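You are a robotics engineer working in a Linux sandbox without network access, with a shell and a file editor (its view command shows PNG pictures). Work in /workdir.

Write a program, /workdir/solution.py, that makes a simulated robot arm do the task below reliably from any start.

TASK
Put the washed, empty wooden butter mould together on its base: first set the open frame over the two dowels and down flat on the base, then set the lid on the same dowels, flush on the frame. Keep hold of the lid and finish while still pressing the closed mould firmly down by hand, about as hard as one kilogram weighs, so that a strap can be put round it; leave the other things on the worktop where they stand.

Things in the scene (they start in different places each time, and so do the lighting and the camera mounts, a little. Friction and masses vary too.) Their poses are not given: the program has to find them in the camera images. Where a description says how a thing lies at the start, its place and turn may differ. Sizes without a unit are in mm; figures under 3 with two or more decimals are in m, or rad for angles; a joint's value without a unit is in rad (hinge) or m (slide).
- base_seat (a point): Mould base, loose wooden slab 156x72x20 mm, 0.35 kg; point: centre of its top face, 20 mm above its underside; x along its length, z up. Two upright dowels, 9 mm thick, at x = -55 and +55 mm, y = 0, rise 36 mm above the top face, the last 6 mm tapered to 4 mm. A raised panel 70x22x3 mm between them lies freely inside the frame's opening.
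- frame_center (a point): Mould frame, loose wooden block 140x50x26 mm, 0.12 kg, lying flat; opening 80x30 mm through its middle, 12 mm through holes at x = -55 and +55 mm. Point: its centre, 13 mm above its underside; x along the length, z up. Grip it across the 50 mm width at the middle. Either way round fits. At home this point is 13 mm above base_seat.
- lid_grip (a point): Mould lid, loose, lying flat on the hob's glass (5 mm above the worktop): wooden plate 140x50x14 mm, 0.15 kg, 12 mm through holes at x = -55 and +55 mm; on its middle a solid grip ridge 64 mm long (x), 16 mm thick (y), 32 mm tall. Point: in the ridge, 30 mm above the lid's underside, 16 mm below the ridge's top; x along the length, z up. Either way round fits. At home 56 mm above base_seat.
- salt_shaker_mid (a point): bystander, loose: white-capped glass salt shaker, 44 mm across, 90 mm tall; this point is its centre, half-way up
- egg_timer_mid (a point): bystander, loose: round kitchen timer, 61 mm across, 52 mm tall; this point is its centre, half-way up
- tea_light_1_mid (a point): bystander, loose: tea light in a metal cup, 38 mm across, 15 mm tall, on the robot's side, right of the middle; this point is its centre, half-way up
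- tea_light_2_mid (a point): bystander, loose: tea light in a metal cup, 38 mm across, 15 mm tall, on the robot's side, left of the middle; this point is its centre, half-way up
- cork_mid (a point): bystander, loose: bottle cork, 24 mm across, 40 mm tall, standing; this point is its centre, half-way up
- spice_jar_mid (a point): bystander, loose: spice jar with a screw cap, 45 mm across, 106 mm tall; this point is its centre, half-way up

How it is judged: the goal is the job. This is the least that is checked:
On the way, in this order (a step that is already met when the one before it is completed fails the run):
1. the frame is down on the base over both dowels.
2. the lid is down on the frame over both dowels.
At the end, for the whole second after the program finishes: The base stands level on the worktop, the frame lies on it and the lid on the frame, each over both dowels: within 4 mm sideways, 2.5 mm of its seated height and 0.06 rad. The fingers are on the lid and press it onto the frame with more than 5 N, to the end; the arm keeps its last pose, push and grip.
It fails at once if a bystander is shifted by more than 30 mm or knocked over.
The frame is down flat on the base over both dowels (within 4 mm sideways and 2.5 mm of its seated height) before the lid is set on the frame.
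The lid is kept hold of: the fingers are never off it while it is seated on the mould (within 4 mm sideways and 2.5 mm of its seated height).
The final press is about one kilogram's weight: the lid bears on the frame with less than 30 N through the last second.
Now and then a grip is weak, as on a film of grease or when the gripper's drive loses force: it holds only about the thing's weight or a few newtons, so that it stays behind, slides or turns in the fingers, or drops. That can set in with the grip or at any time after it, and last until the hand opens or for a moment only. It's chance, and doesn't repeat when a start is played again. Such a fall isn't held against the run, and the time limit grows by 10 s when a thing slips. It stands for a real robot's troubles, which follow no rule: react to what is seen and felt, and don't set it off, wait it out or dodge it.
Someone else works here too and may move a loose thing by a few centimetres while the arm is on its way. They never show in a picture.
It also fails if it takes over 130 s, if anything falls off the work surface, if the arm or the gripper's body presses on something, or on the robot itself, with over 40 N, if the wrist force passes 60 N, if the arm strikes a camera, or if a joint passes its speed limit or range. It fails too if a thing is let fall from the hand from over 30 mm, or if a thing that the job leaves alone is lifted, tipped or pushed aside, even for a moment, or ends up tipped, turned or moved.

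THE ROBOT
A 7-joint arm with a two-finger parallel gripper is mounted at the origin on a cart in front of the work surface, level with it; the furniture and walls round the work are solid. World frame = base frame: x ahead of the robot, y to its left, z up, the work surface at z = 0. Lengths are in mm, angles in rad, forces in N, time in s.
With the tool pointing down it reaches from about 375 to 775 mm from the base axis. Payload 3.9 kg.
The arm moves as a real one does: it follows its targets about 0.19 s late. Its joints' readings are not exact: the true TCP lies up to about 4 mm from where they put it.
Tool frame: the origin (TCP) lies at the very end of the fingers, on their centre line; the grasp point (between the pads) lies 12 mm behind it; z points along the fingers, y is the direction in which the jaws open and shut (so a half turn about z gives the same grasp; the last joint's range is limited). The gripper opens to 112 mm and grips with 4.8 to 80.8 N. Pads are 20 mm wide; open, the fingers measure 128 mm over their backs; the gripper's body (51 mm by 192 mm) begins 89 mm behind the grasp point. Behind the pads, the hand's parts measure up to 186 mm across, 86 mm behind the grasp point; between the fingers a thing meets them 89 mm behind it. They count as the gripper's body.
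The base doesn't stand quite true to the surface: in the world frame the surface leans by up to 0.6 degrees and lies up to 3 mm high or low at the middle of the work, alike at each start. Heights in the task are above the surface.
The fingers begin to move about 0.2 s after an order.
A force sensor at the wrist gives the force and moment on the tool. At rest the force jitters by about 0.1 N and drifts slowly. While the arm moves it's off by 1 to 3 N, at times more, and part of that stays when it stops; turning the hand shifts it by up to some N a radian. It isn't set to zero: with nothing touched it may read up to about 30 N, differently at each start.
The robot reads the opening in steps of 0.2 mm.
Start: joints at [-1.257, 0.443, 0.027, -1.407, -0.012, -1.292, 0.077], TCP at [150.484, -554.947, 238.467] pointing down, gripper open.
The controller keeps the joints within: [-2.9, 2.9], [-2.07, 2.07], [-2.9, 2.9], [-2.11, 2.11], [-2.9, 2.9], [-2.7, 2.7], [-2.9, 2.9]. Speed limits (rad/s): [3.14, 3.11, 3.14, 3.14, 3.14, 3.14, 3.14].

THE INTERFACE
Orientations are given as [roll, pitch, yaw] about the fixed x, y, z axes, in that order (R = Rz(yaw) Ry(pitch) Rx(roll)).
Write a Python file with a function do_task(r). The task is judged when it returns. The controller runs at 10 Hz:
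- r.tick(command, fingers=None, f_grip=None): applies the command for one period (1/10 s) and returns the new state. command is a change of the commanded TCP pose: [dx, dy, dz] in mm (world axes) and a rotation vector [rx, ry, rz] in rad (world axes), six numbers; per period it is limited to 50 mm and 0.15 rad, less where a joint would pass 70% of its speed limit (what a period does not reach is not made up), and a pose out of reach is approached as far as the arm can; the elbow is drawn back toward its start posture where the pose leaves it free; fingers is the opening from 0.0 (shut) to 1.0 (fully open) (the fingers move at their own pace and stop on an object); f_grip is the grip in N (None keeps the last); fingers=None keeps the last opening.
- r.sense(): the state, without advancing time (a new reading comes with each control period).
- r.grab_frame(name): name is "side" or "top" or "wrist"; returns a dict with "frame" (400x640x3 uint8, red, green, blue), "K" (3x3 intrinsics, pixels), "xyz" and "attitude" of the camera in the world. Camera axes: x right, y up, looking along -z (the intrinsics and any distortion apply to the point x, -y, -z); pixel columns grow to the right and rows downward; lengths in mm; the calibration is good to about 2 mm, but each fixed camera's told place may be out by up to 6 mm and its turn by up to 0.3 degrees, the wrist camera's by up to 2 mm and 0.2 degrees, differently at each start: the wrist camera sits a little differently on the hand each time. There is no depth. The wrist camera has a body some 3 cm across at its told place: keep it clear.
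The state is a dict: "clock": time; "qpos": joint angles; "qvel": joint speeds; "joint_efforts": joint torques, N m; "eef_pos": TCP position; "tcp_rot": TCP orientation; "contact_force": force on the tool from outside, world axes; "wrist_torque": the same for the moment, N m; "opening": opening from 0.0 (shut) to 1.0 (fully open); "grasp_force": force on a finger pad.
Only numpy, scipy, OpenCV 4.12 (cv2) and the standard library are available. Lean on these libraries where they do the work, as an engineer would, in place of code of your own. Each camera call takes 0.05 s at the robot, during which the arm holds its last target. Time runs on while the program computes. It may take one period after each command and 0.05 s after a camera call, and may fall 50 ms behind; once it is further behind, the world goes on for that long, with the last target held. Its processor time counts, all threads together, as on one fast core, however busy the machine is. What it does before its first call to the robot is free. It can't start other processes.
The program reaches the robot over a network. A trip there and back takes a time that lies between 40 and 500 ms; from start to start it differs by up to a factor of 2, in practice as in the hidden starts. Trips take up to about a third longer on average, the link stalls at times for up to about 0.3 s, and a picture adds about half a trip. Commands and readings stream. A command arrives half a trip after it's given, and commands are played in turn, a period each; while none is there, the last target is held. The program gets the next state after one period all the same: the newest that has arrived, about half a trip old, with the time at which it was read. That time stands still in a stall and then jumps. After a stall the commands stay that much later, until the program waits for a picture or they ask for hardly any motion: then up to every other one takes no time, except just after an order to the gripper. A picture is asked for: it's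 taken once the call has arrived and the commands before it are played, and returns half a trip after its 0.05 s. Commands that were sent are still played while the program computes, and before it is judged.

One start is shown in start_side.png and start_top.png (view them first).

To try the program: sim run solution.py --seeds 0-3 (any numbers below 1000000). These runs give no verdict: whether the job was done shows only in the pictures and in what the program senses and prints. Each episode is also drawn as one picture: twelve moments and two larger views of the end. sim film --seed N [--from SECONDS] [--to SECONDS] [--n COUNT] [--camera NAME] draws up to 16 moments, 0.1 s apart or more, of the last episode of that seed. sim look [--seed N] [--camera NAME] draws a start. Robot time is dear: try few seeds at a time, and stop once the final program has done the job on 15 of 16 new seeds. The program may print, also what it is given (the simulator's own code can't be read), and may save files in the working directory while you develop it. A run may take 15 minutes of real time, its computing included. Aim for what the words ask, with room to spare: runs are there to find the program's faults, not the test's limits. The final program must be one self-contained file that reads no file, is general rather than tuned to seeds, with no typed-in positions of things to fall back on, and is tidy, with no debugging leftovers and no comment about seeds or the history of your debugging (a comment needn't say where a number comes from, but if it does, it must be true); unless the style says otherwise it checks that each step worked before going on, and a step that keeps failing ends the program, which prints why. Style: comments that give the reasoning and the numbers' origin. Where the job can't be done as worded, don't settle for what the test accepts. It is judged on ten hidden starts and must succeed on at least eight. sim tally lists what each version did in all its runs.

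View /workdir/start_side.png

View /workdir/start_top.png

```bash
cd /workdir; ls -la; sim --help; nproc; python3 -V
```

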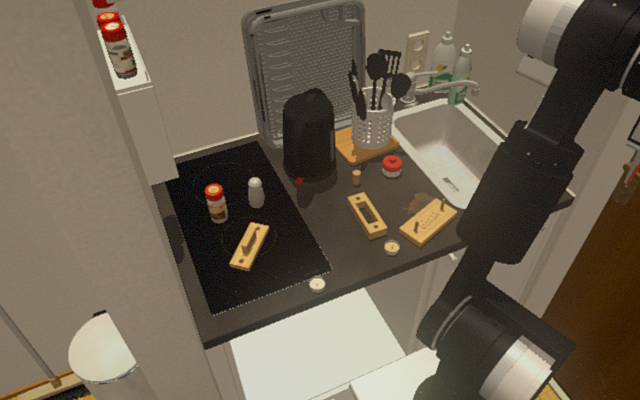

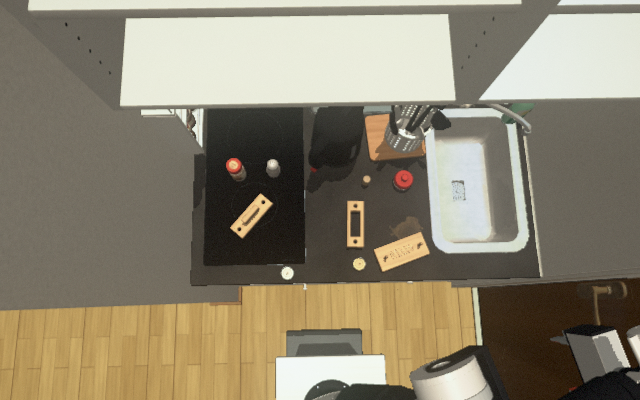

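```text
total 788
drwxr-xr-x  3 agent agent   4096 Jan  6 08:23 .
drwxr-xr-x 23 root  root    4096 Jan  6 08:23 ..
drwxr-xr-x  2 agent agent   4096 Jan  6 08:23 pics
-rw-r--r--  1 agent agent 427252 Jan  1  1970 start_side.png
-rw-r--r--  1 agent agent 363844 Jan  1  1970 start_top.png
usage: sim [-h] {run,look,film,tally} ...

positional arguments:
  {run,look,film,tally}

options:
  -h, --help            show this help message and exit
4
Python 3.13.15
```

```bash
cd /workdir; sim run --help; sim look --help; sim film --help; ls pics
cat > p0.py <<'E'
import numpy as np, cv2, pickle, time
def do_task(r):
    s=r.sense(); print(s)
    out={}
    for n in ("top","side","wrist"):
        f=r.grab_frame(n); out[n]=f
        print(n,{k:v for k,v in f.items() if k!='frame'}, r.sense()['clock'])
    pickle.dump(out,open(f'/workdir/d0_{int(time.time()*1000)%10000000}.pkl','wb'))
E
sim run p0.py --seeds 0-1; ls . pics
```

```text
usage: sim run [-h] [--seeds SEEDS] [--film] program

positional arguments:
  program

options:
  -h, --help     show this help message and exit
  --seeds SEEDS
  --film
usage: sim look [-h] [--seed SEED] [--camera CAMERA]

options:
  -h, --help       show this help message and exit
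  --seed SEED
  --camera CAMERA
usage: sim film [-h] [--seed SEED] [--from START] [--to STOP] [--n N]
                [--camera CAMERA]

options:
  -h, --help       show this help message and exit
  --seed SEED
  --from START
  --to STOP
  --n N
  --camera CAMERA
seed 0: ran (3.61 s)
  peaks (forces smoothed over 0.04 s; joint_speed as a share of its limit): {'wrist_N': 0.02, 'joint_speed': 0.0}
  printed:
    {'clock': 0.0, 'qpos': array([-1.25711432,  0.44351806,  0.02752445, -1.40801922, -0.01209894,
           -1.29164558,  0.07703589]), 'qvel': array([-0.00328033, -0.0012194 , -0.00269576,  0.00013047,  0.00145578,
            0.00528705,  0.00069777]), 'joint_efforts': array([-1.52340877e-01, -3.29558307e+01, -1.56524598e+00,  1.29719042e+01,
           -7.31245599e-01, -1.65350572e-02,  1.89776034e-02]), 'eef_pos': array([ 150.45598718, -554.57754498,  237.8350985 ]), 'tcp_rot': array([-3.14151847e+00,  1.43323986e-03, -1.30593704e+00]), 'contact_force': array([  3.54924682,   6.67104997, -11.16440129]), 'wrist_torque': array([ 0.22759866, -0.01543438,  0.06135391]), 'grasp_force': 0.0, 'opening': 1.0000089206066012}
    top {'K': array([[447.22313569,   0.        , 318.72417828],
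           [  0.        , 447.22313569, 207.74388927],
           [  0.        ,   0.        ,   1.        ]]), 'xyz': array([ 310.47532363,   45.69847795, 1362.860349  ]), 'attitude': array([ 0.20910099, -0.00166498, -1.57532049])} 0.525
    side {'K': array([[512.52927326,   0.        , 316.114956  ],
           [  0.        , 512.52927326, 205.25616066],
           [  0.        ,   0.        ,   1.        ]]), 'xyz': array([-294.29326343,  409.05856558,  995.03193479]), 'attitude': array([ 0.79408757,  0.01500777, -2.01714979])} 1.3
    wrist {'K': array([[335.23790984,   0.        , 323.63977621],
           [  0.        , 335.23790984, 199.71882936],
           [  0.        ,   0.        ,   1.        ]]), 'xyz': array([ 161.36198929, -638.01029761,  427.55928042]), 'attitude': array([-2.72801934e-01,  6.18715163e-04, -2.87578430e+00])} 2.0667
seed 1: ran (3.48 s)
  peaks (forces smoothed over 0.04 s; joint_speed as a share of its limit): {'wrist_N': 0.02, 'joint_speed': 0.0}
  printed:
    {'clock': 0.0, 'qpos': array([-1.25709139,  0.44353908,  0.02749246, -1.40804205, -0.01209246,
           -1.29158491,  0.07699055]), 'qvel': array([-2.80496502e-03, -1.21322525e-05,  3.50634543e-03,  2.94272854e-03,
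            1.86384391e-03,  2.81951509e-03,  1.62910214e-03]), 'joint_efforts': array([-1.49563306e-01, -3.29351629e+01, -1.55531023e+00,  1.29965069e+01,
           -7.12835011e-01, -8.59718522e-03,  1.86540017e-02]), 'eef_pos': array([ 150.45704855, -554.58510701,  237.81567017]), 'tcp_rot': array([-3.14152395e+00,  1.41632028e-03, -1.30589921e+00]), 'contact_force': array([ 0.95182212, -6.46708407, -2.88178901]), 'wrist_torque': array([ 0.01791126, -0.01438053,  0.0223798 ]), 'grasp_force': 0.0, 'opening': 1.0000089206066012}
    top {'K': array([[447.22313569,   0.        , 318.72417828],
           [  0.        , 447.22313569, 207.74388927],
           [  0.        ,   0.        ,   1.        ]]), 'xyz': array([ 310.27323821,   35.00479859, 1358.38292745]), 'attitude': array([ 0.1848616 , -0.00384247, -1.5898292 ])} 0.5
    side {'K': array([[512.52927326,   0.        , 316.114956  ],
           [  0.        , 512.52927326, 205.25616066],
           [  0.        ,   0.        ,   1.        ]]), 'xyz': array([-276.8234475 ,  414.066171  , 1018.31587592]), 'attitude': array([ 0.77094606,  0.00664985, -2.0322257 ])} 1.2333
    wrist {'K': array([[335.23790984,   0.        , 323.63977621],
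           [  0.        , 335.23790984, 199.71882936],
           [  0.        ,   0.        ,   1.        ]]), 'xyz': array([ 161.36407031, -638.00997217,  427.56095771]), 'attitude': array([-2.72802087e-01,  6.18814998e-04, -2.87578416e+00])} 1.9583
2 run
.:
d0_3887837.pkl
d0_3888777.pkl
p0.py
pics
start_side.png
start_top.png

pics:
```

```bash
cd /workdir; for s in 1 2 3 4 5 6 7 8; do sim look --seed $s --camera top; done; ls . pics
```

```text
picture: /workdir/pics/look_1.png
picture: /workdir/pics/look_2.png
picture: /workdir/pics/look_3.png
picture: /workdir/pics/look_4.png
picture: /workdir/pics/look_5.png
picture: /workdir/pics/look_6.png
picture: /workdir/pics/look_7.png
picture: /workdir/pics/look_8.png
.:
d0_3887837.pkl
d0_3888777.pkl
p0.py
pics
start_side.png
start_top.png

pics:
look_1.png
look_2.png
look_3.png
look_4.png
look_5.png
look_6.png
look_7.png
look_8.png
```

```bash
cd /workdir; python3 -c "
import cv2,numpy as np
ims=[cv2.imread(f'pics/look_{i}.png') for i in range(1,9)]
print(ims[0].shape)
ims=[cv2.resize(i[90:310,170:490],None,fx=2,fy=2,interpolation=cv2.INTER_CUBIC) for i in ims]
cv2.imwrite('m.png',np.vstack([np.hstack(ims[i:i+2]) for i in range(0,8,2)]))
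"
```

View /workdir/m.png

```text
(400, 640, 3)
```

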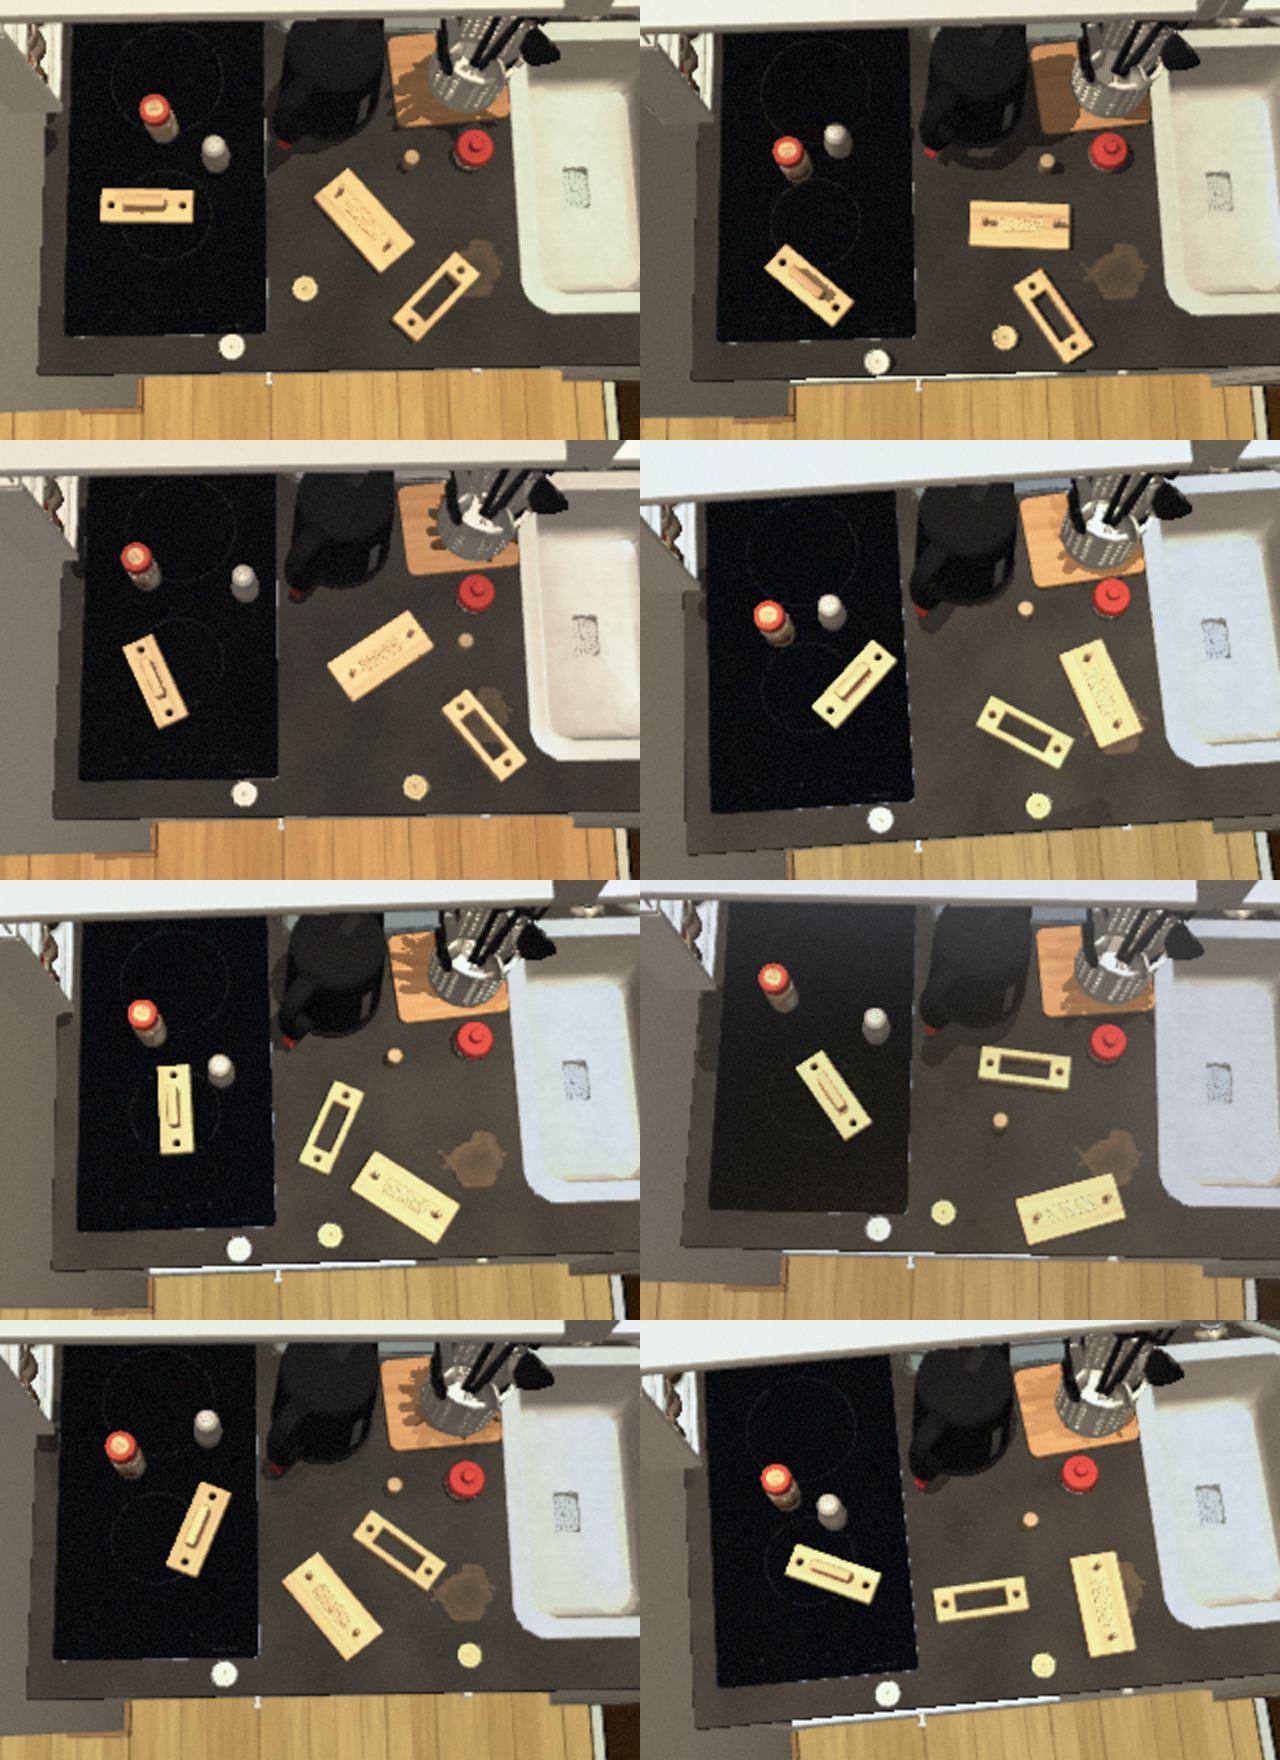

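```bash
cd /workdir; cat > a.py <<'E'
import pickle,glob,cv2,numpy as np
from scipy.spatial.transform import Rotation as Ro
np.set_printoptions(precision=3,suppress=True)
d=pickle.load(open(sorted(glob.glob('d0_*'))[0],'rb'))
Rt=Ro.from_euler('xyz',[-3.14151847e+00,  1.43323986e-03, -1.30593704e+00]).as_matrix()
w=d['wrist'];Rc=Ro.from_euler('xyz',w['attitude']).as_matrix()
print(Rt, Rt.T@(w['xyz']-[ 150.45598718, -554.57754498,  237.8350985 ]), Rt.T@Rc,sep='\n')
def bp(f,u,v,z):
    R=Ro.from_euler('xyz',f['attitude']).as_matrix();K=f['K']
    r=R@np.array([(u-K[0,2])/K[0,0],-(v-K[1,2])/K[1,1],-1]);return f['xyz']+r*(z-f['xyz'][2])/r[2]
for n,u,v,z in [('lid',251,215,19),('frame',355,224,26),('base',402,251,20),('fl',192,284,0),('fr',540,276,0),('sink',430,200,0),('jar',234,165,106),('kettle',335,165,0),('board',370,160,0),('timer',403,180,50)]: print(n,bp(d['top'],u,v,z))
# ortho
f=d['top'];R=Ro.from_euler('xyz',f['attitude']).as_matrix()
cv2.imwrite('m.png',cv2.resize(np.vstack([d[k]['frame'][...,::-1] for k in('wrist','side')]),None,fx=2,fy=2,interpolation=cv2.INTER_CUBIC))
def tri(obs):
    A=np.zeros((3,3));b=np.zeros(3)
    for f,u,v in obs:
        p=bp(f,u,v,0)-f['xyz'];p/=np.linalg.norm(p);M=np.eye(3)-np.outer(p,p);A+=M;b+=M@f['xyz']
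    return np.linalg.solve(A,b)
print('kettle top',tri([(d['top'],340,118),(d['side'],309,100)]))
print('kettle red',tri([(d['top'],314,168),(d['side'],299,181)]))
E
python3 a.py
```

View /workdir/m.png

```text
[[ 0.262 -0.965 -0.   ]
 [-0.965 -0.262  0.001]
 [-0.001 -0.    -1.   ]]
[  83.106   11.301 -189.844]
[[ 0.001  0.963  0.268]
 [ 1.    -0.001  0.   ]
 [ 0.001  0.268 -0.963]]
lid [573.797 249.541  19.   ]
frame [543.29  -67.601  26.   ]
base [ 461.334 -207.777   20.   ]
fl [366.999 423.992   0.   ]
fr [ 386.158 -625.169    0.   ]
sink [ 622.976 -306.066    0.   ]
jar [706.299 290.183 106.   ]
kettle [738.397 -10.263   0.   ]
board [ 754.583 -122.054    0.   ]
timer [ 674.261 -214.501   50.   ]
kettle top [772.313 -37.996 254.437]
kettle red [695.568  32.9    59.071]
```

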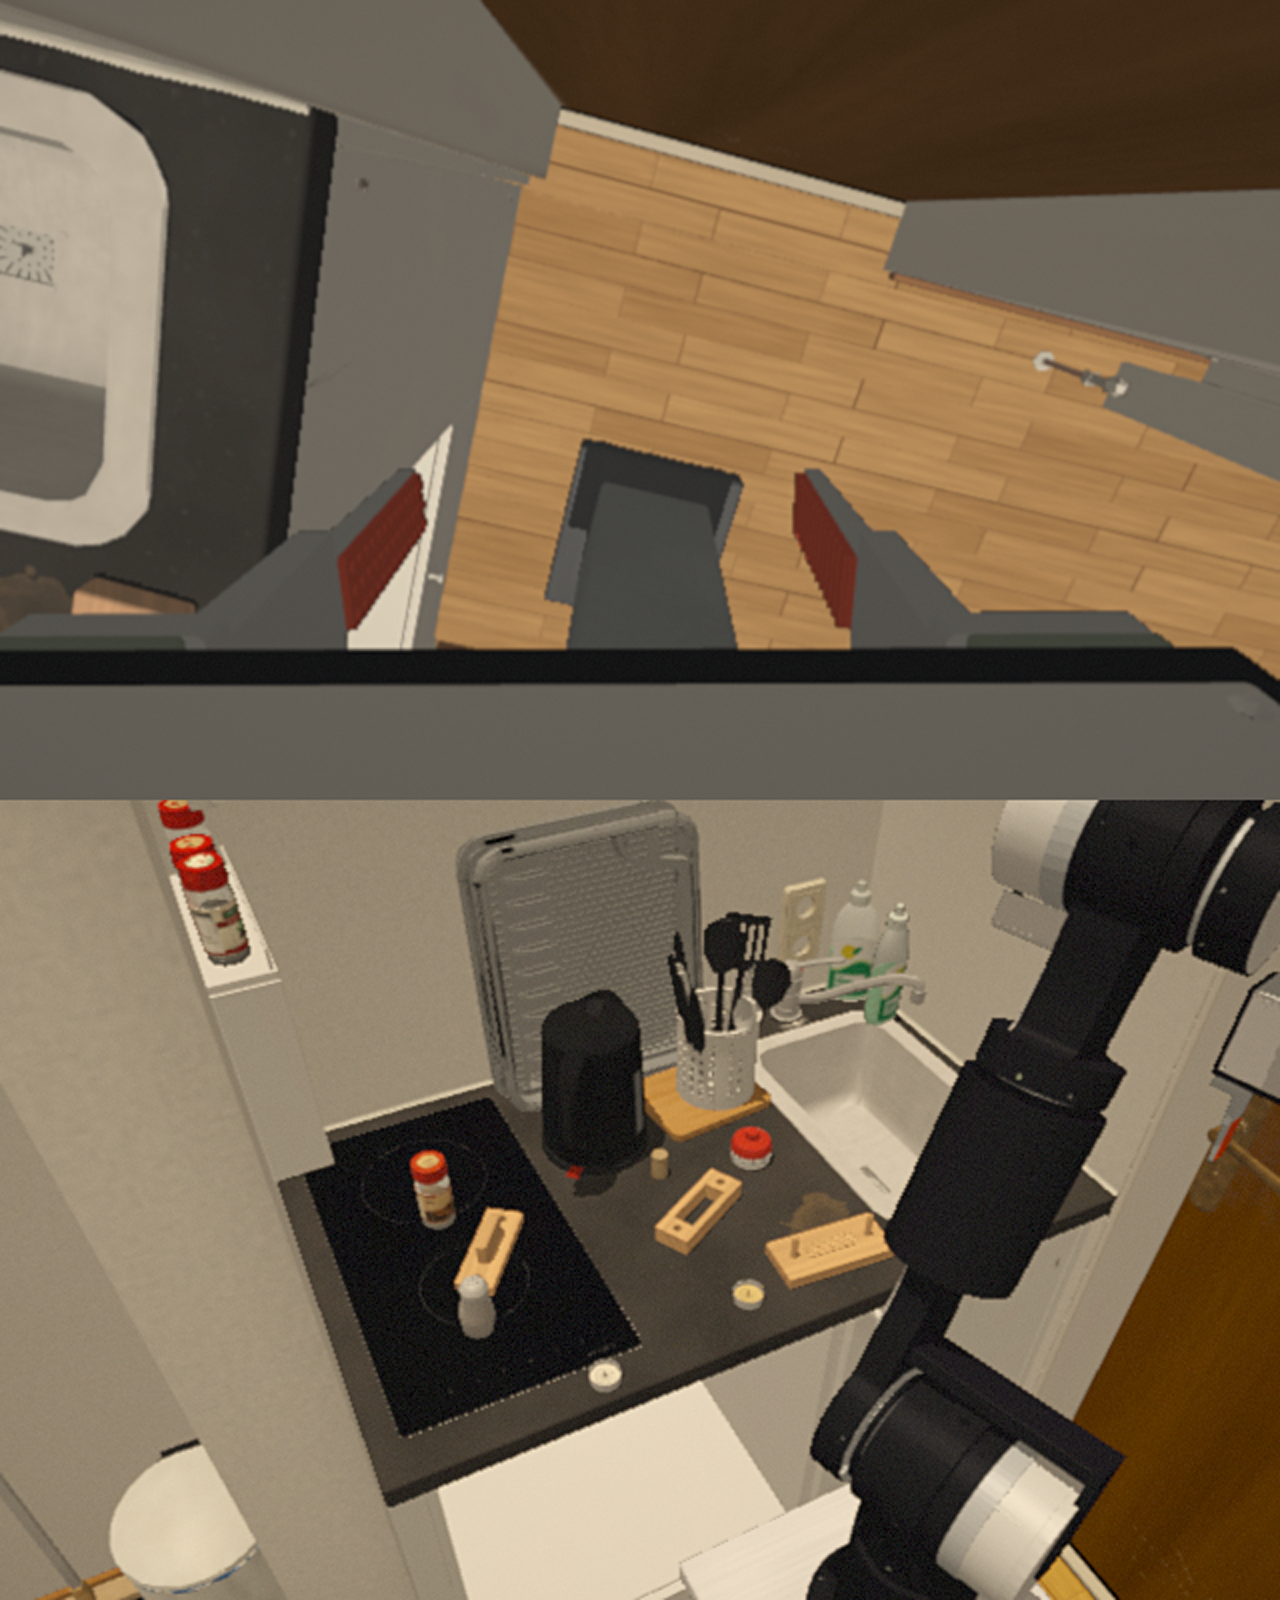

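```bash
cd /workdir; cat > a2.py <<'E'
import pickle,glob,cv2,numpy as np
from scipy.spatial.transform import Rotation as Ro
d=pickle.load(open(sorted(glob.glob('d0_*'))[0],'rb'))
def up(im,x0,y0,x1,y1):
    im=(255*(im/255.)**0.5).astype(np.uint8)[y0:y1,x0:x1,::-1]
    im=cv2.resize(im,None,fx=3,fy=3,interpolation=cv2.INTER_CUBIC)
    for u in range(x0,x1,20): cv2.putText(im,str(u),((u-x0)*3,12),0,.4,(255,0,0)); cv2.line(im,((u-x0)*3+1,14),((u-x0)*3+1,22),(255,0,0))
    for v in range(y0,y1,20): cv2.putText(im,str(v),(0,(v-y0)*3+5),0,.4,(255,0,0)); cv2.line(im,(25,(v-y0)*3+1),(33,(v-y0)*3+1),(255,0,0))
    return im
cv2.imwrite('m.png',np.vstack([up(d['top']['frame'],80,0,560,300),up(d['side']['frame'],60,0,540,260)]))
E
python3 a2.py; sim look --seed 0; sim look --seed 0 --camera foo
```

View /workdir/m.png

```text
picture: /workdir/pics/look_9.png
refused: cameras: side, top, wrist
```

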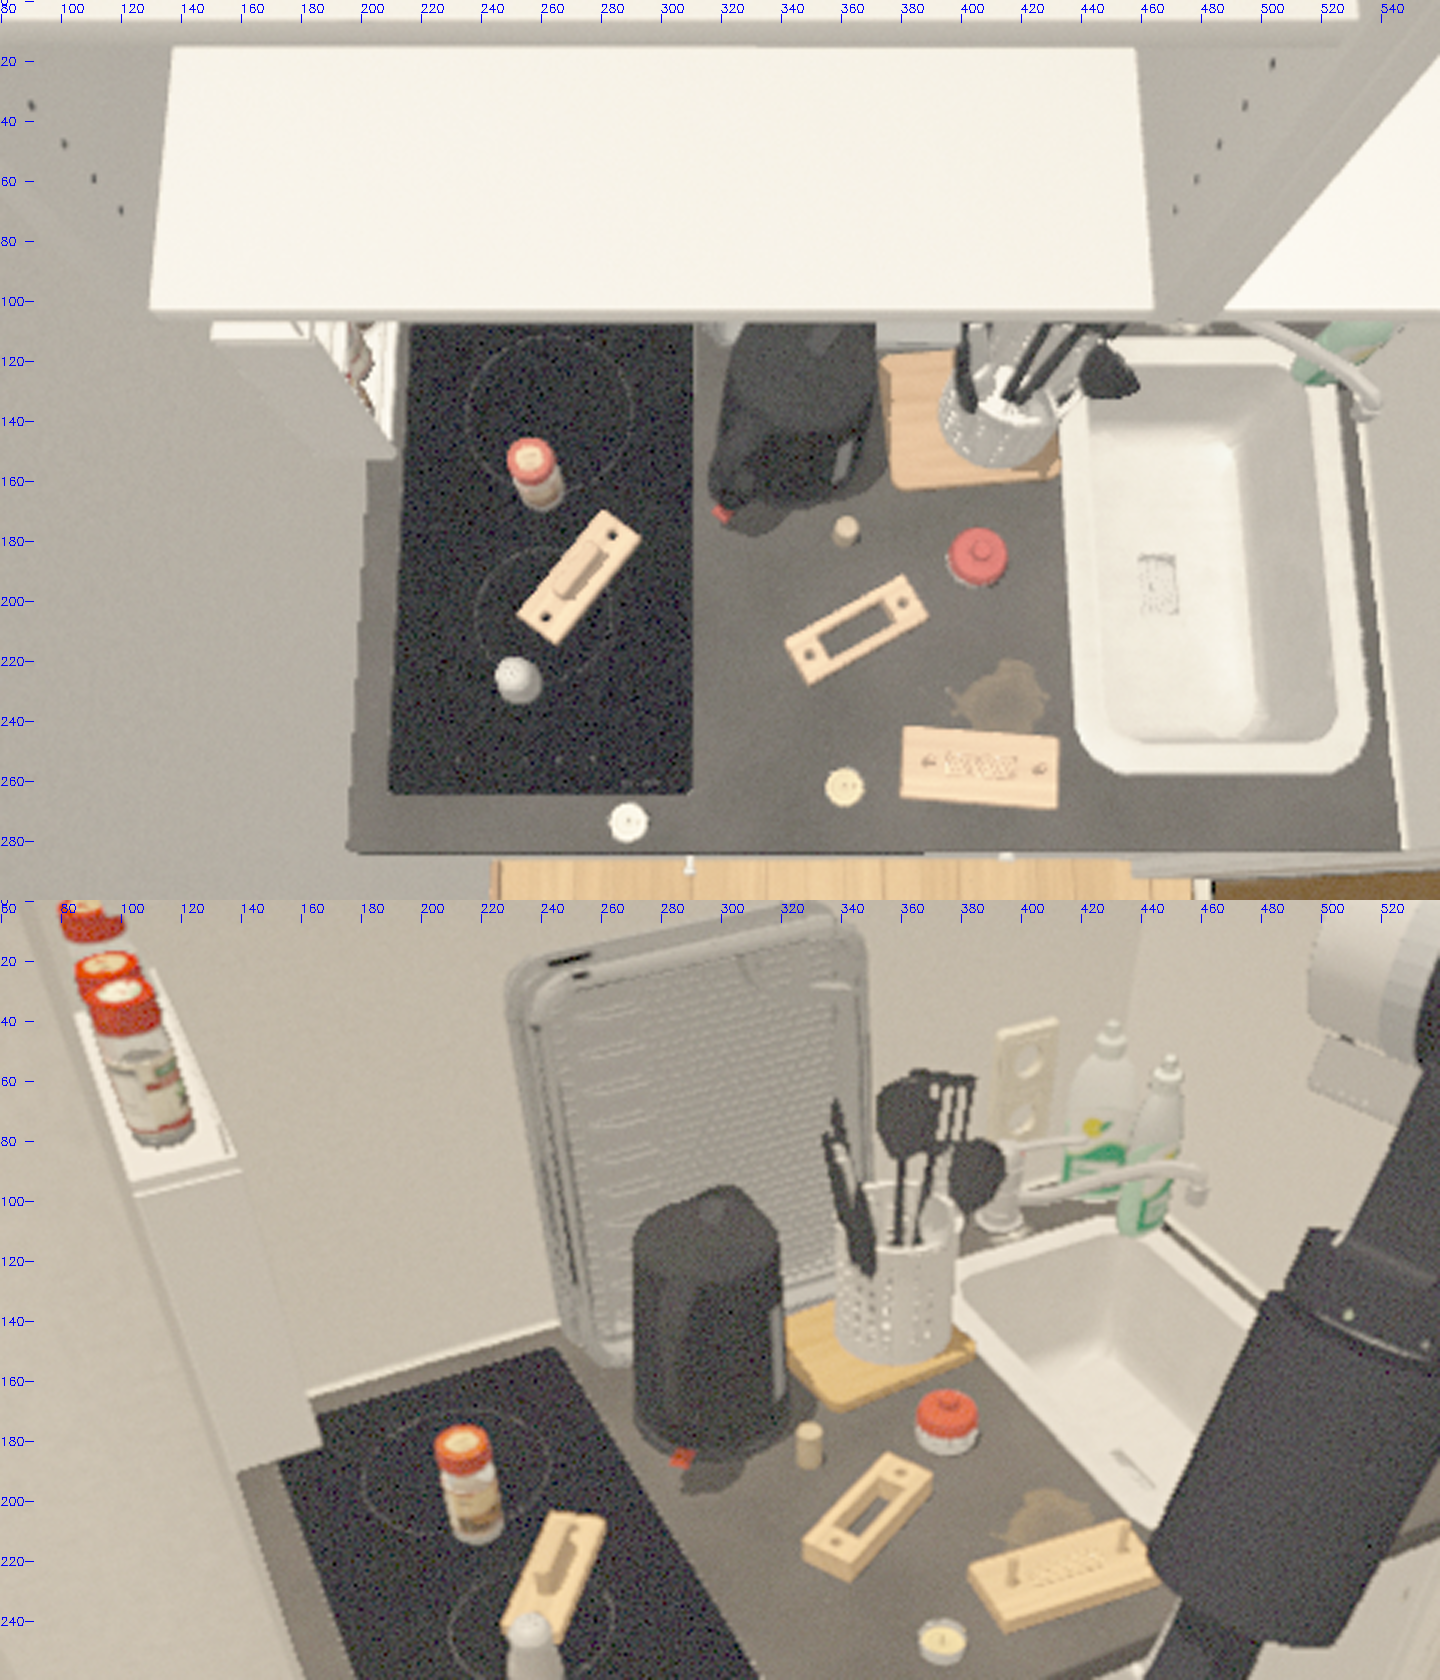

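```bash
cd /workdir; cat >> a.py <<'E'
print('---')
T,S=d['top'],d['side']
for n,u,v in [('wallfront',196,283),('wallback',202,153),('rack',211,152),('hobFL',209,264),('hobFR',310,264),('kettlefront',345,168),('rightwall',548,283),('sink',437,240),('pot',412,154)]: print(n,bp(T,u,v,0))
print('racktop',tri([(T,184,113),(S,139,90)]))
print('red',tri([(T,320,171),(S,287,186)]))
print('kettletop',tri([(T,352,108),(S,298,102)]))
print('ladle',tri([(T,449,123),(S,385,92)]))
print('knife',tri([(T,401,136),(S,348,122)]))
print('tap',tri([(T,536,134),(S,458,96)]))
for z in (450,500,550,600,650,700): print(z,bp(T,130,104,z),bp(T,137,15,z))
E
python3 a.py | sed -n '/---/,$p'
for s in $(seq 10 39); do sim look --seed $s --camera top >/dev/null; done; ls pics | wc -l
python3 -c "
import cv2,numpy as np
ims=[cv2.imread(f'pics/look_{i}.png')[120:300,180:460] for i in range(10,40)]
cv2.imwrite('m.png',np.vstack([np.hstack(ims[i:i+5]) for i in range(0,30,5)]))
"
```

View /workdir/m.png

```text
---
wallfront [369.912 412.133   0.   ]
wallback [780.125 414.46    0.   ]
rack [783.369 385.853   0.   ]
hobFL [426.63  375.703   0.   ]
hobFR [425.287  69.381   0.   ]
kettlefront [728.331 -41.9     0.   ]
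rightwall [ 365.195 -647.033    0.   ]
sink [ 496.932 -320.483    0.   ]
pot [ 774.116 -256.961    0.   ]
racktop [734.441 348.035 408.961]
red [711.089  36.493  23.32 ]
kettletop [838.408 -56.897 199.362]
ladle [ 807.758 -329.248  170.451]
knife [ 791.612 -200.779  114.513]
tap [ 815.077 -623.718   67.917]
450 [738.479 456.12  450.   ] [958.095 458.296 450.   ]
500 [715.036 433.64  500.   ] [922.623 435.697 500.   ]
550 [691.593 411.16  550.   ] [887.151 413.098 550.   ]
600 [668.15 388.68 600.  ] [851.679 390.499 600.   ]
650 [644.707 366.2   650.   ] [816.207 367.9   650.   ]
700 [621.264 343.72  700.   ] [780.735 345.301 700.   ]
39
[ WARN:0@0.025] global loadsave.cpp:275 findDecoder imread_('pics/look_10.png'): can't open/read file: check file path/integrity
Traceback (most recent call last):
  File "<string>", line 3, in <module>
    ims=[cv2.imread(f'pics/look_{i}.png')[120:300,180:460] for i in range(10,40)]
         ~~~~~~~~~~~~~~~~~~~~~~~~~~~~~~~~^^^^^^^^^^^^^^^^^
TypeError: 'NoneType' object is not subscriptable
```

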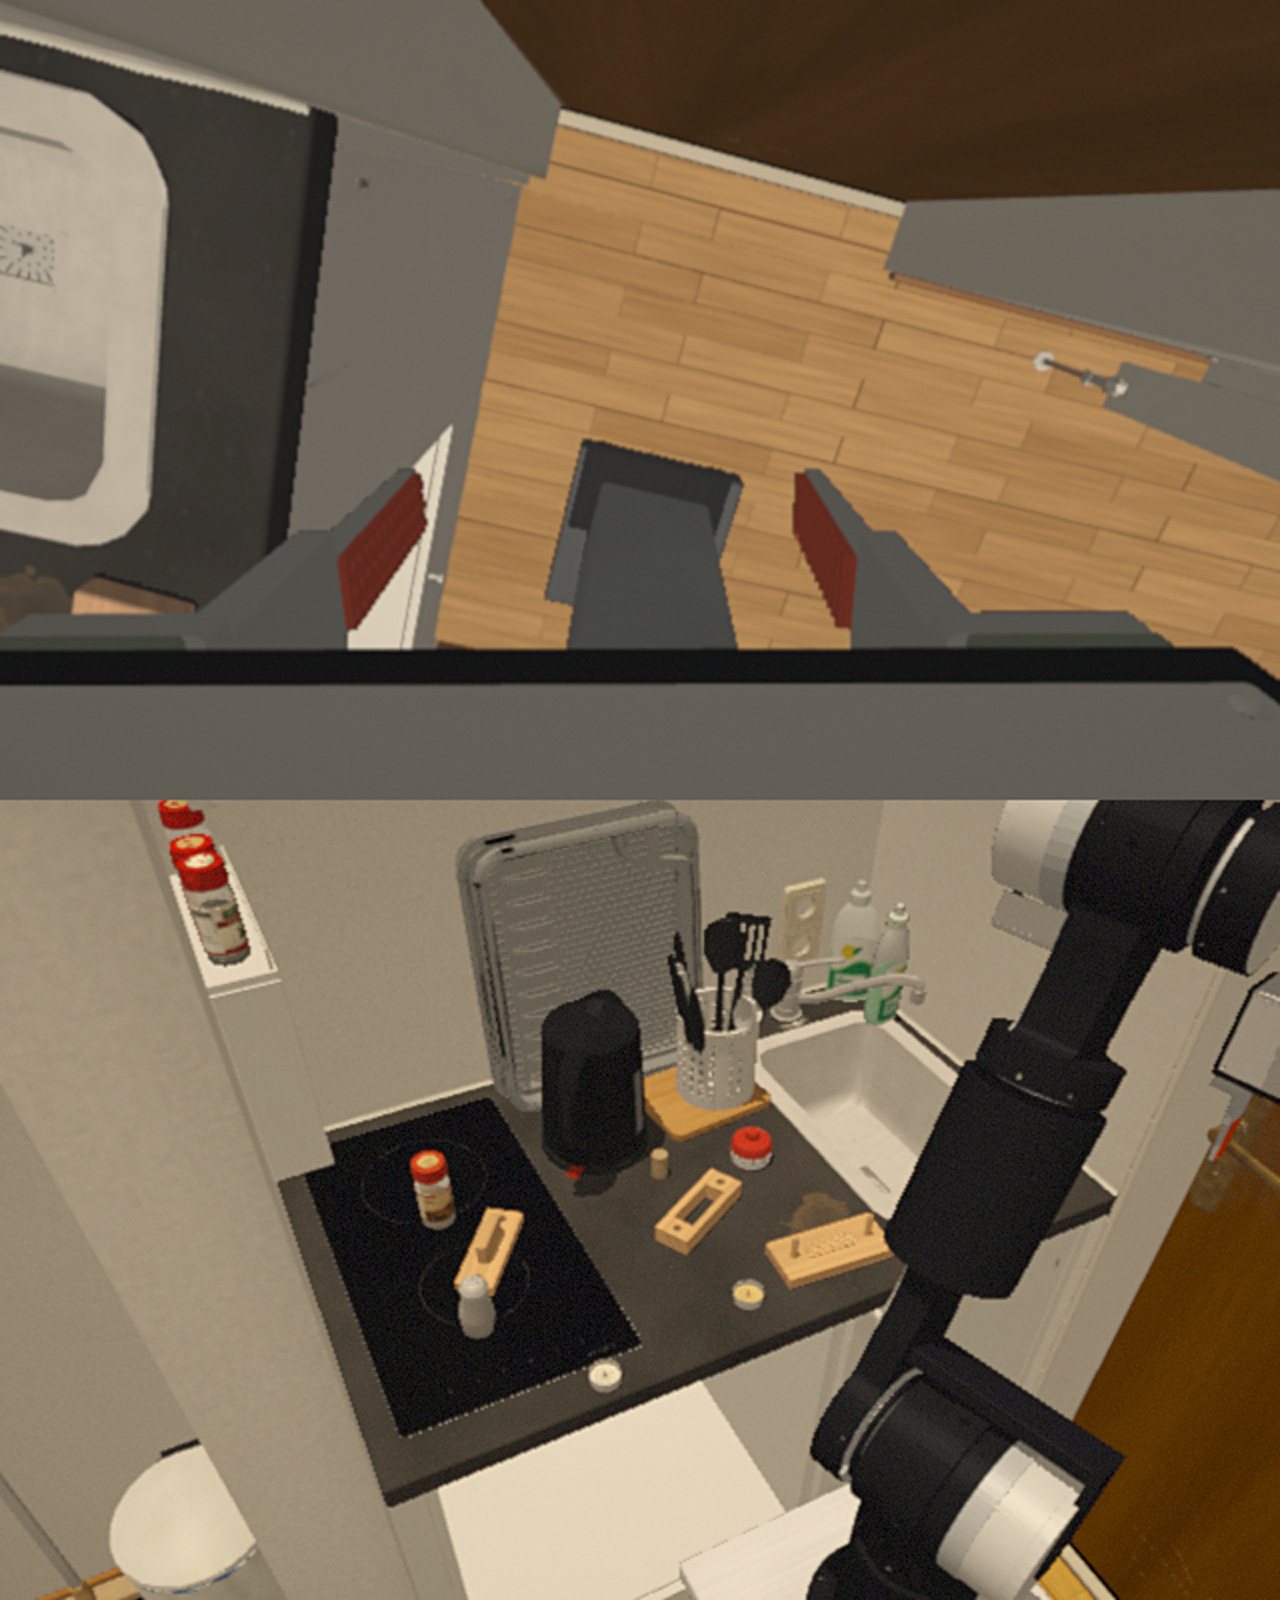

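```bash
cd /workdir; ls -tr pics | tr '\n' ' '
python3 -c "
import cv2,numpy as np,glob,os
fs=sorted(glob.glob('pics/look*'),key=os.path.getmtime)[-30:]
ims=[cv2.imread(f)[120:300,180:460] for f in fs]
cv2.imwrite('m.png',np.vstack([np.hstack(ims[i:i+5]) for i in range(0,30,5)]))
"
```

View /workdir/m.png

```text
look_1.png look_2.png look_3.png look_4.png look_5.png look_6.png look_7.png look_8.png look_9.png look_11.png look_12.png look_13.png look_14.png look_15.png look_16.png look_17.png look_18.png look_19.png look_20.png look_21.png look_22.png look_23.png look_24.png look_25.png look_26.png look_27.png look_28.png look_29.png look_30.png look_31.png look_32.png look_33.png look_34.png look_35.png look_36.png look_37.png look_38.png look_39.png look_40.png
```

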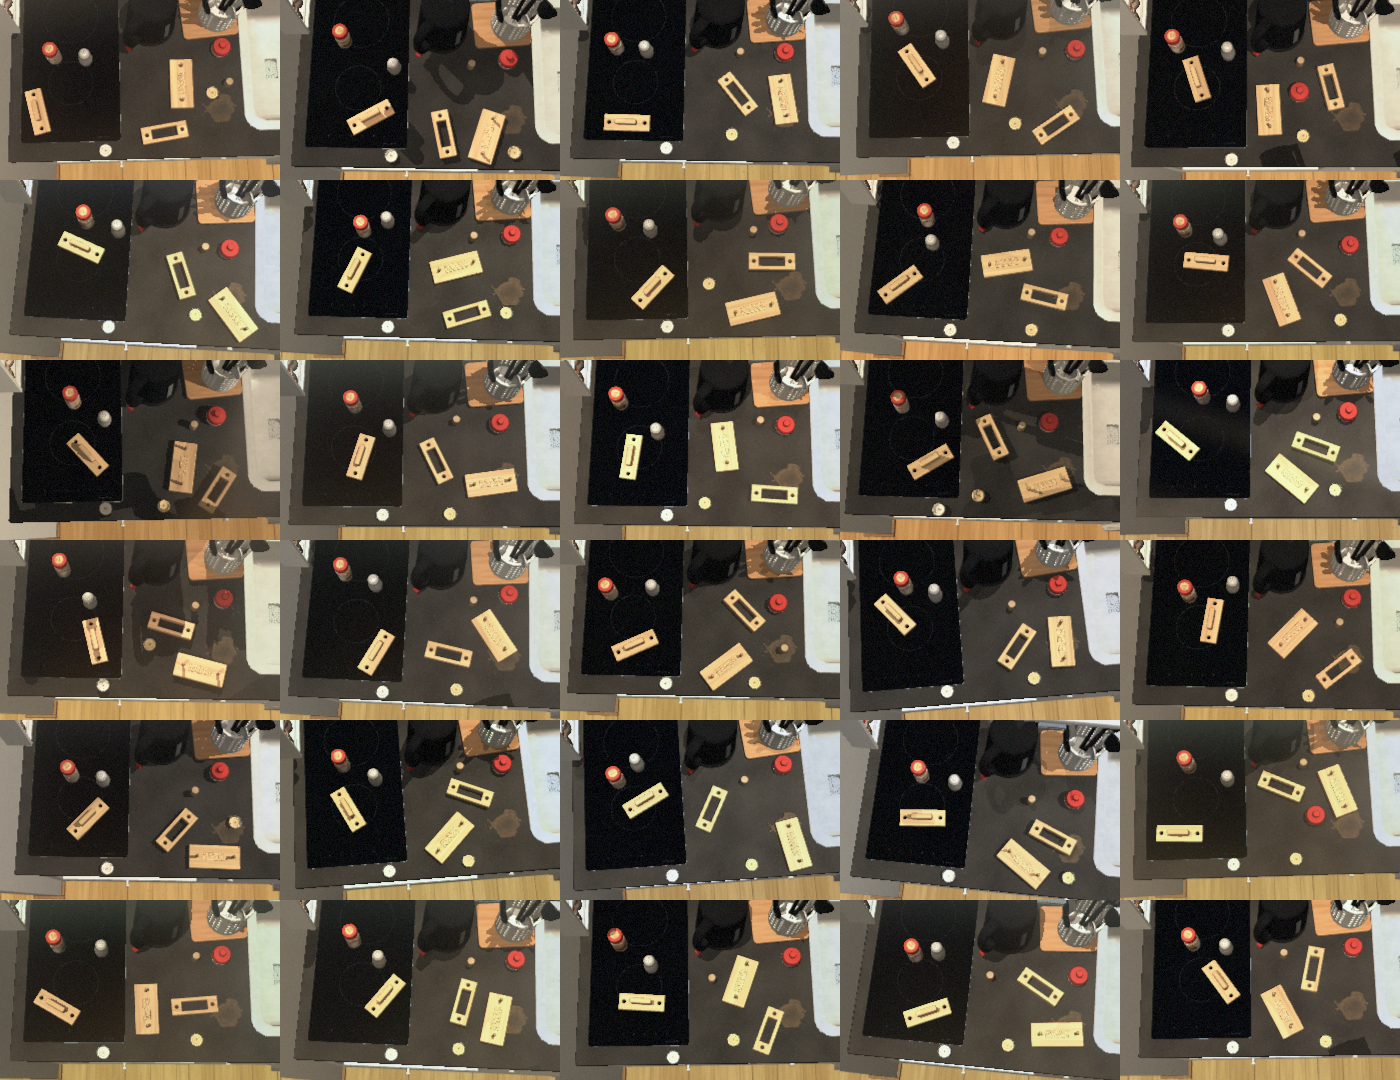

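```bash
cd /workdir; mkdir -p data; cat > p1.py <<'E'
import numpy as np, cv2, pickle, time
from scipy.spatial.transform import Rotation as Ro
np.set_printoptions(precision=2,suppress=True,linewidth=200)
def bp(f,uv,z):
    R=Ro.from_euler('xyz',f['attitude']).as_matrix();K=f['K'];uv=np.atleast_2d(uv)
    r=np.c_[(uv[:,0]-K[0,2])/K[0,0],-(uv[:,1]-K[1,2])/K[1,1],-np.ones(len(uv))]@R.T
    return f['xyz']+r*((z-f['xyz'][2])/r[:,2])[:,None]
def find(f):
    im=f['frame'].astype(int);m=((im[...,0]-im[...,2]>45)&(im[...,1]>95)).astype(np.uint8)
    out={}
    for c in cv2.findContours(m,cv2.RETR_EXTERNAL,cv2.CHAIN_APPROX_NONE)[0]:
        if len(c)<70: continue
        p=bp(f,c[:,0].astype(float),20)[:,:2]
        (x,y),(a,b),t=cv2.minAreaRect(p.astype(np.float32))
        if a<b:a,b,t=b,a,t+90
        if 380<x<700 and 120<a<175:
            out['lid' if y>80 else 'base' if b>62 else 'frame']=(np.array([x,y]),np.radians(t));print(x,y,a,b,t)
    return out
def do_task(r):
    log=[];pics={}
    s=r.sense();P=s['eef_pos'].copy();Y=[s['tcp_rot'][2]]
    def tick(d,**k):
        s=r.tick(d,**k);log.append((P.copy(),Y[0],s));return s
    def go(p,yaw=None,v=200,settle=4):
        p=np.array(p,float);yaw=Y[0] if yaw is None else yaw
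        d=p-P;a=yaw-Y[0];n=int(np.ceil(max(np.linalg.norm(d)/v,abs(a)/1.0,.2)*15))
        w=np.diff(.5-.5*np.cos(np.linspace(0,np.pi,n+1)))
        for k in w:
            P[:]+=d*k;Y[0]+=a*k;tick([*(d*k),0,0,a*k])
        for k in range(settle):tick([0]*6)
    def pic(n,c='wrist'):
        f=r.grab_frame(c);f['s']=r.sense();pics[n]=f;s=f['s']
        print(n,round(s['clock'],2),'err',s['eef_pos']-P,s['tcp_rot'],s['qpos'],s['contact_force'],s['opening']*112,s['grasp_force'])
    def yw(o):
        a=np.arctan2(o[0][1],o[0][0]);return a+(o[1]-a+np.pi/2)%np.pi-np.pi/2
    pic('top','top');o=find(pics['top'])
    go([450,-200,200],-.4)
    go([480,220,200],np.pi/2);pic('wall');pic('wall_side','side');pic('wall_top','top')
    go([520,200,200],np.pi/2);pic('wall2')
    go([520,200,130],np.pi/2);pic('wall3')
    go([520,0,200],0);pic('kettle')
    go([520,-100,200],0);pic('kettle2');pic('k_side','side');pic('k_top','top')
    go([*o['lid'][0],130],yw(o['lid']));pic('lid130')
    go([*o['frame'][0],130],yw(o['frame']));pic('frame130')
    tick([0]*6,fingers=.75)
    go([*o['frame'][0],60]);pic('frame60')
    go([*o['frame'][0],8],v=60);pic('frame8')
    tick([0]*6,fingers=0,f_grip=40)
    for i in range(20):s=tick([0]*6);print(round(s['clock'],2),round(s['opening']*112,1),round(s['grasp_force'],1),s['contact_force'])
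    pic('grip')
    go([*o['frame'][0],80]);pic('lift')
    y=yw(o['base']);e=np.array([np.cos(y),np.sin(y)])
    go([*(o['base'][0]-e*90),80],y);pic('b90')
    go([*(o['base'][0]-e*40),80],y);pic('b40')
    go([*(o['base'][0]),80],y);pic('b0')
    go([*o['frame'][0],80],yw(o['frame']))
    go([*o['frame'][0],13],settle=10);f0=r.sense()['contact_force']
    for i in range(60):
        P[2]-=.3;s=tick([0,0,-.3,0,0,0]);f=s['contact_force']-f0;print(round(s['clock'],2),round(P[2],2),s['eef_pos'],f)
        if f[2]>10:break
    for i in range(12):
        s=tick([0]*6);print(round(s['clock'],2),round(P[2],2),s['eef_pos'],s['contact_force']-f0)
    go(P+[0,0,3]);tick([0]*6,fingers=.7);go(P,settle=8);go(P+[0,0,100])
    pickle.dump((pics,log),open('/workdir/data/e1.pkl','wb'))
E
sim run p1.py --seeds 10; python3 -c "
import pickle,cv2,numpy as np
p,l=pickle.load(open('data/e1.pkl','rb'))
ims=[cv2.putText(f['frame'][...,::-1].copy(),k,(5,390),0,.8,(0,255,0),2) for k,f in p.items() if k!='top']
while len(ims)%3: ims.append(ims[0]*0)
cv2.imwrite('m.png',np.vstack([np.hstack(ims[i:i+3]) for i in range(0,9,3)]))
cv2.imwrite('m2.png',np.vstack([np.hstack(ims[i:i+3]) for i in range(9,len(ims),3)]))
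"
```

View /workdir/m.png

View /workdir/m2.png

```text
seed 10: stopped at 24.01 s: the arm or the gripper's body pressed on something with over 40 N (arm wrist1 on niche_pier_c0) (24.01 s)
  peaks (forces smoothed over 0.04 s; joint_speed as a share of its limit): {'wrist_N': 2.53, 'joint_speed': 0.22}
  printed:
    top 0.5 err [-0.01 -0.02  0.05] [-3.14  0.   -1.31] [-1.26  0.44  0.03 -1.41 -0.01 -1.29  0.08] [ 2.41 11.6   6.81] 112.00099910793934 0.0
    439.4305419921875 -65.33916473388672 143.17391967773438 54.096797943115234 98.42954540252686
    515.5029907226562 324.4489440917969 141.6159210205078 51.79390335083008 14.049750328063965
    590.7269897460938 -124.59688568115234 157.37400817871094 73.23463439941406 179.27914428710938
    wall 8.74 err [ 0.1  -0.46  0.65] [3.14 0.   1.57] [ 0.29  0.34  0.29 -1.67 -0.1  -1.15 -0.97] [ 3.39 11.08  6.88] 112.00099910793934 0.0
    wall_side 9.47 err [ 0.03 -0.37  0.66] [3.14 0.   1.57] [ 0.29  0.34  0.28 -1.67 -0.1  -1.15 -0.97] [ 3.34 10.99  6.85] 112.00099910793934 0.0
    wall_top 10.19 err [ 0.02 -0.29  0.65] [-3.14 -0.    1.57] [ 0.29  0.34  0.28 -1.67 -0.1  -1.15 -0.97] [ 3.52 10.97  6.94] 112.00099910793934 0.0
    wall2 11.72 err [ 0.32 -1.15  0.81] [3.14 0.   1.57] [ 0.29  0.4   0.21 -1.57 -0.09 -1.18 -1.06] [ 3.55 11.04  6.87] 112.00099910793934 0.0
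    wall3 13.45 err [-0.67 -0.65  0.36] [-3.14  0.    1.57] [ 0.34  0.48  0.13 -1.65 -0.07 -1.02 -1.07] [ 3.56 11.06  6.53] 112.00099910793934 0.0
    kettle 16.98 err [ 1.17 -0.26  1.51] [-3.14 -0.   -0.  ] [ 0.22  0.41 -0.2  -1.59  0.09 -1.15 -0.  ] [ 2.59 10.38  6.84] 112.00099910793934 0.0
    kettle2 18.91 err [ 0.4  -0.17  0.32] [3.14 0.   0.  ] [-0.01  0.42 -0.15 -1.57  0.07 -1.16 -0.18] [ 2.21 10.71  6.78] 112.00099910793934 0.0
    k_side 19.63 err [ 0.42 -0.4   0.29] [3.14 0.   0.  ] [-0.01  0.42 -0.15 -1.57  0.07 -1.16 -0.18] [ 2.3  10.62  6.69] 112.00099910793934 0.0
    k_top 20.37 err [-0.1  -0.36  0.48] [-3.14  0.   -0.  ] [-0.01  0.42 -0.15 -1.57  0.07 -1.16 -0.18] [ 2.54 10.66  6.72] 112.00099910793934 0.0
seed 10 drawn, picture: /workdir/pics/film_3_10.png
1 run
Traceback (most recent call last):
  File "<string>", line 3, in <module>
    p,l=pickle.load(open('data/e1.pkl','rb'))
                    ~~~~^^^^^^^^^^^^^^^^^^^^
FileNotFoundError: [Errno 2] No such file or directory: 'data/e1.pkl'
```

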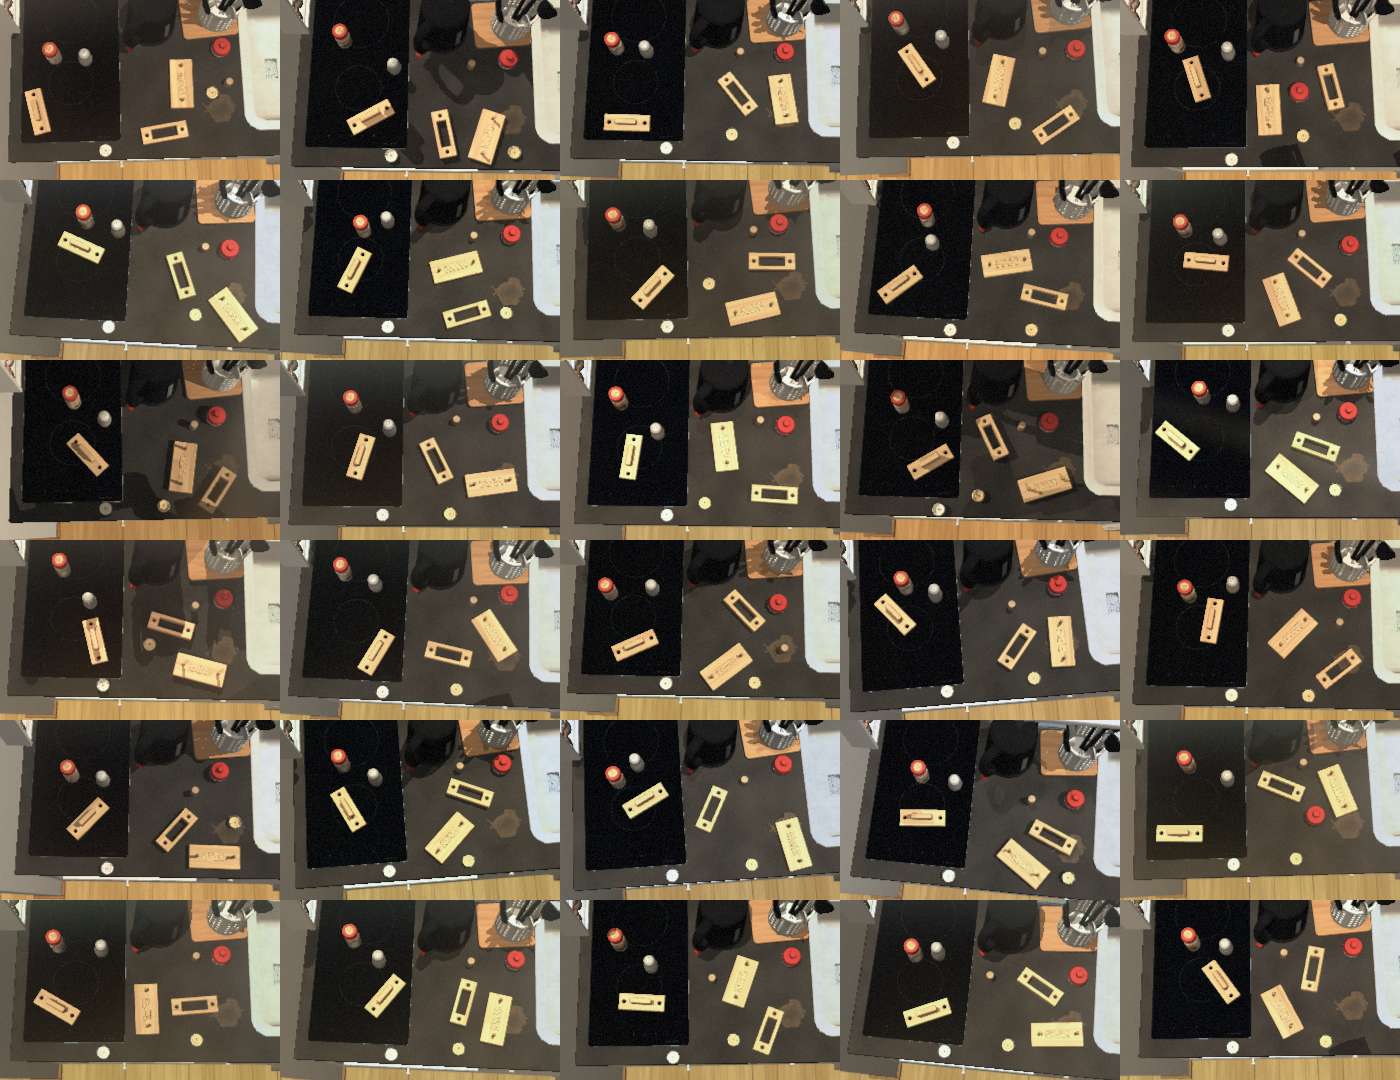

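```text
The path /workdir/m2.png does not exist. Please provide a valid path.
```

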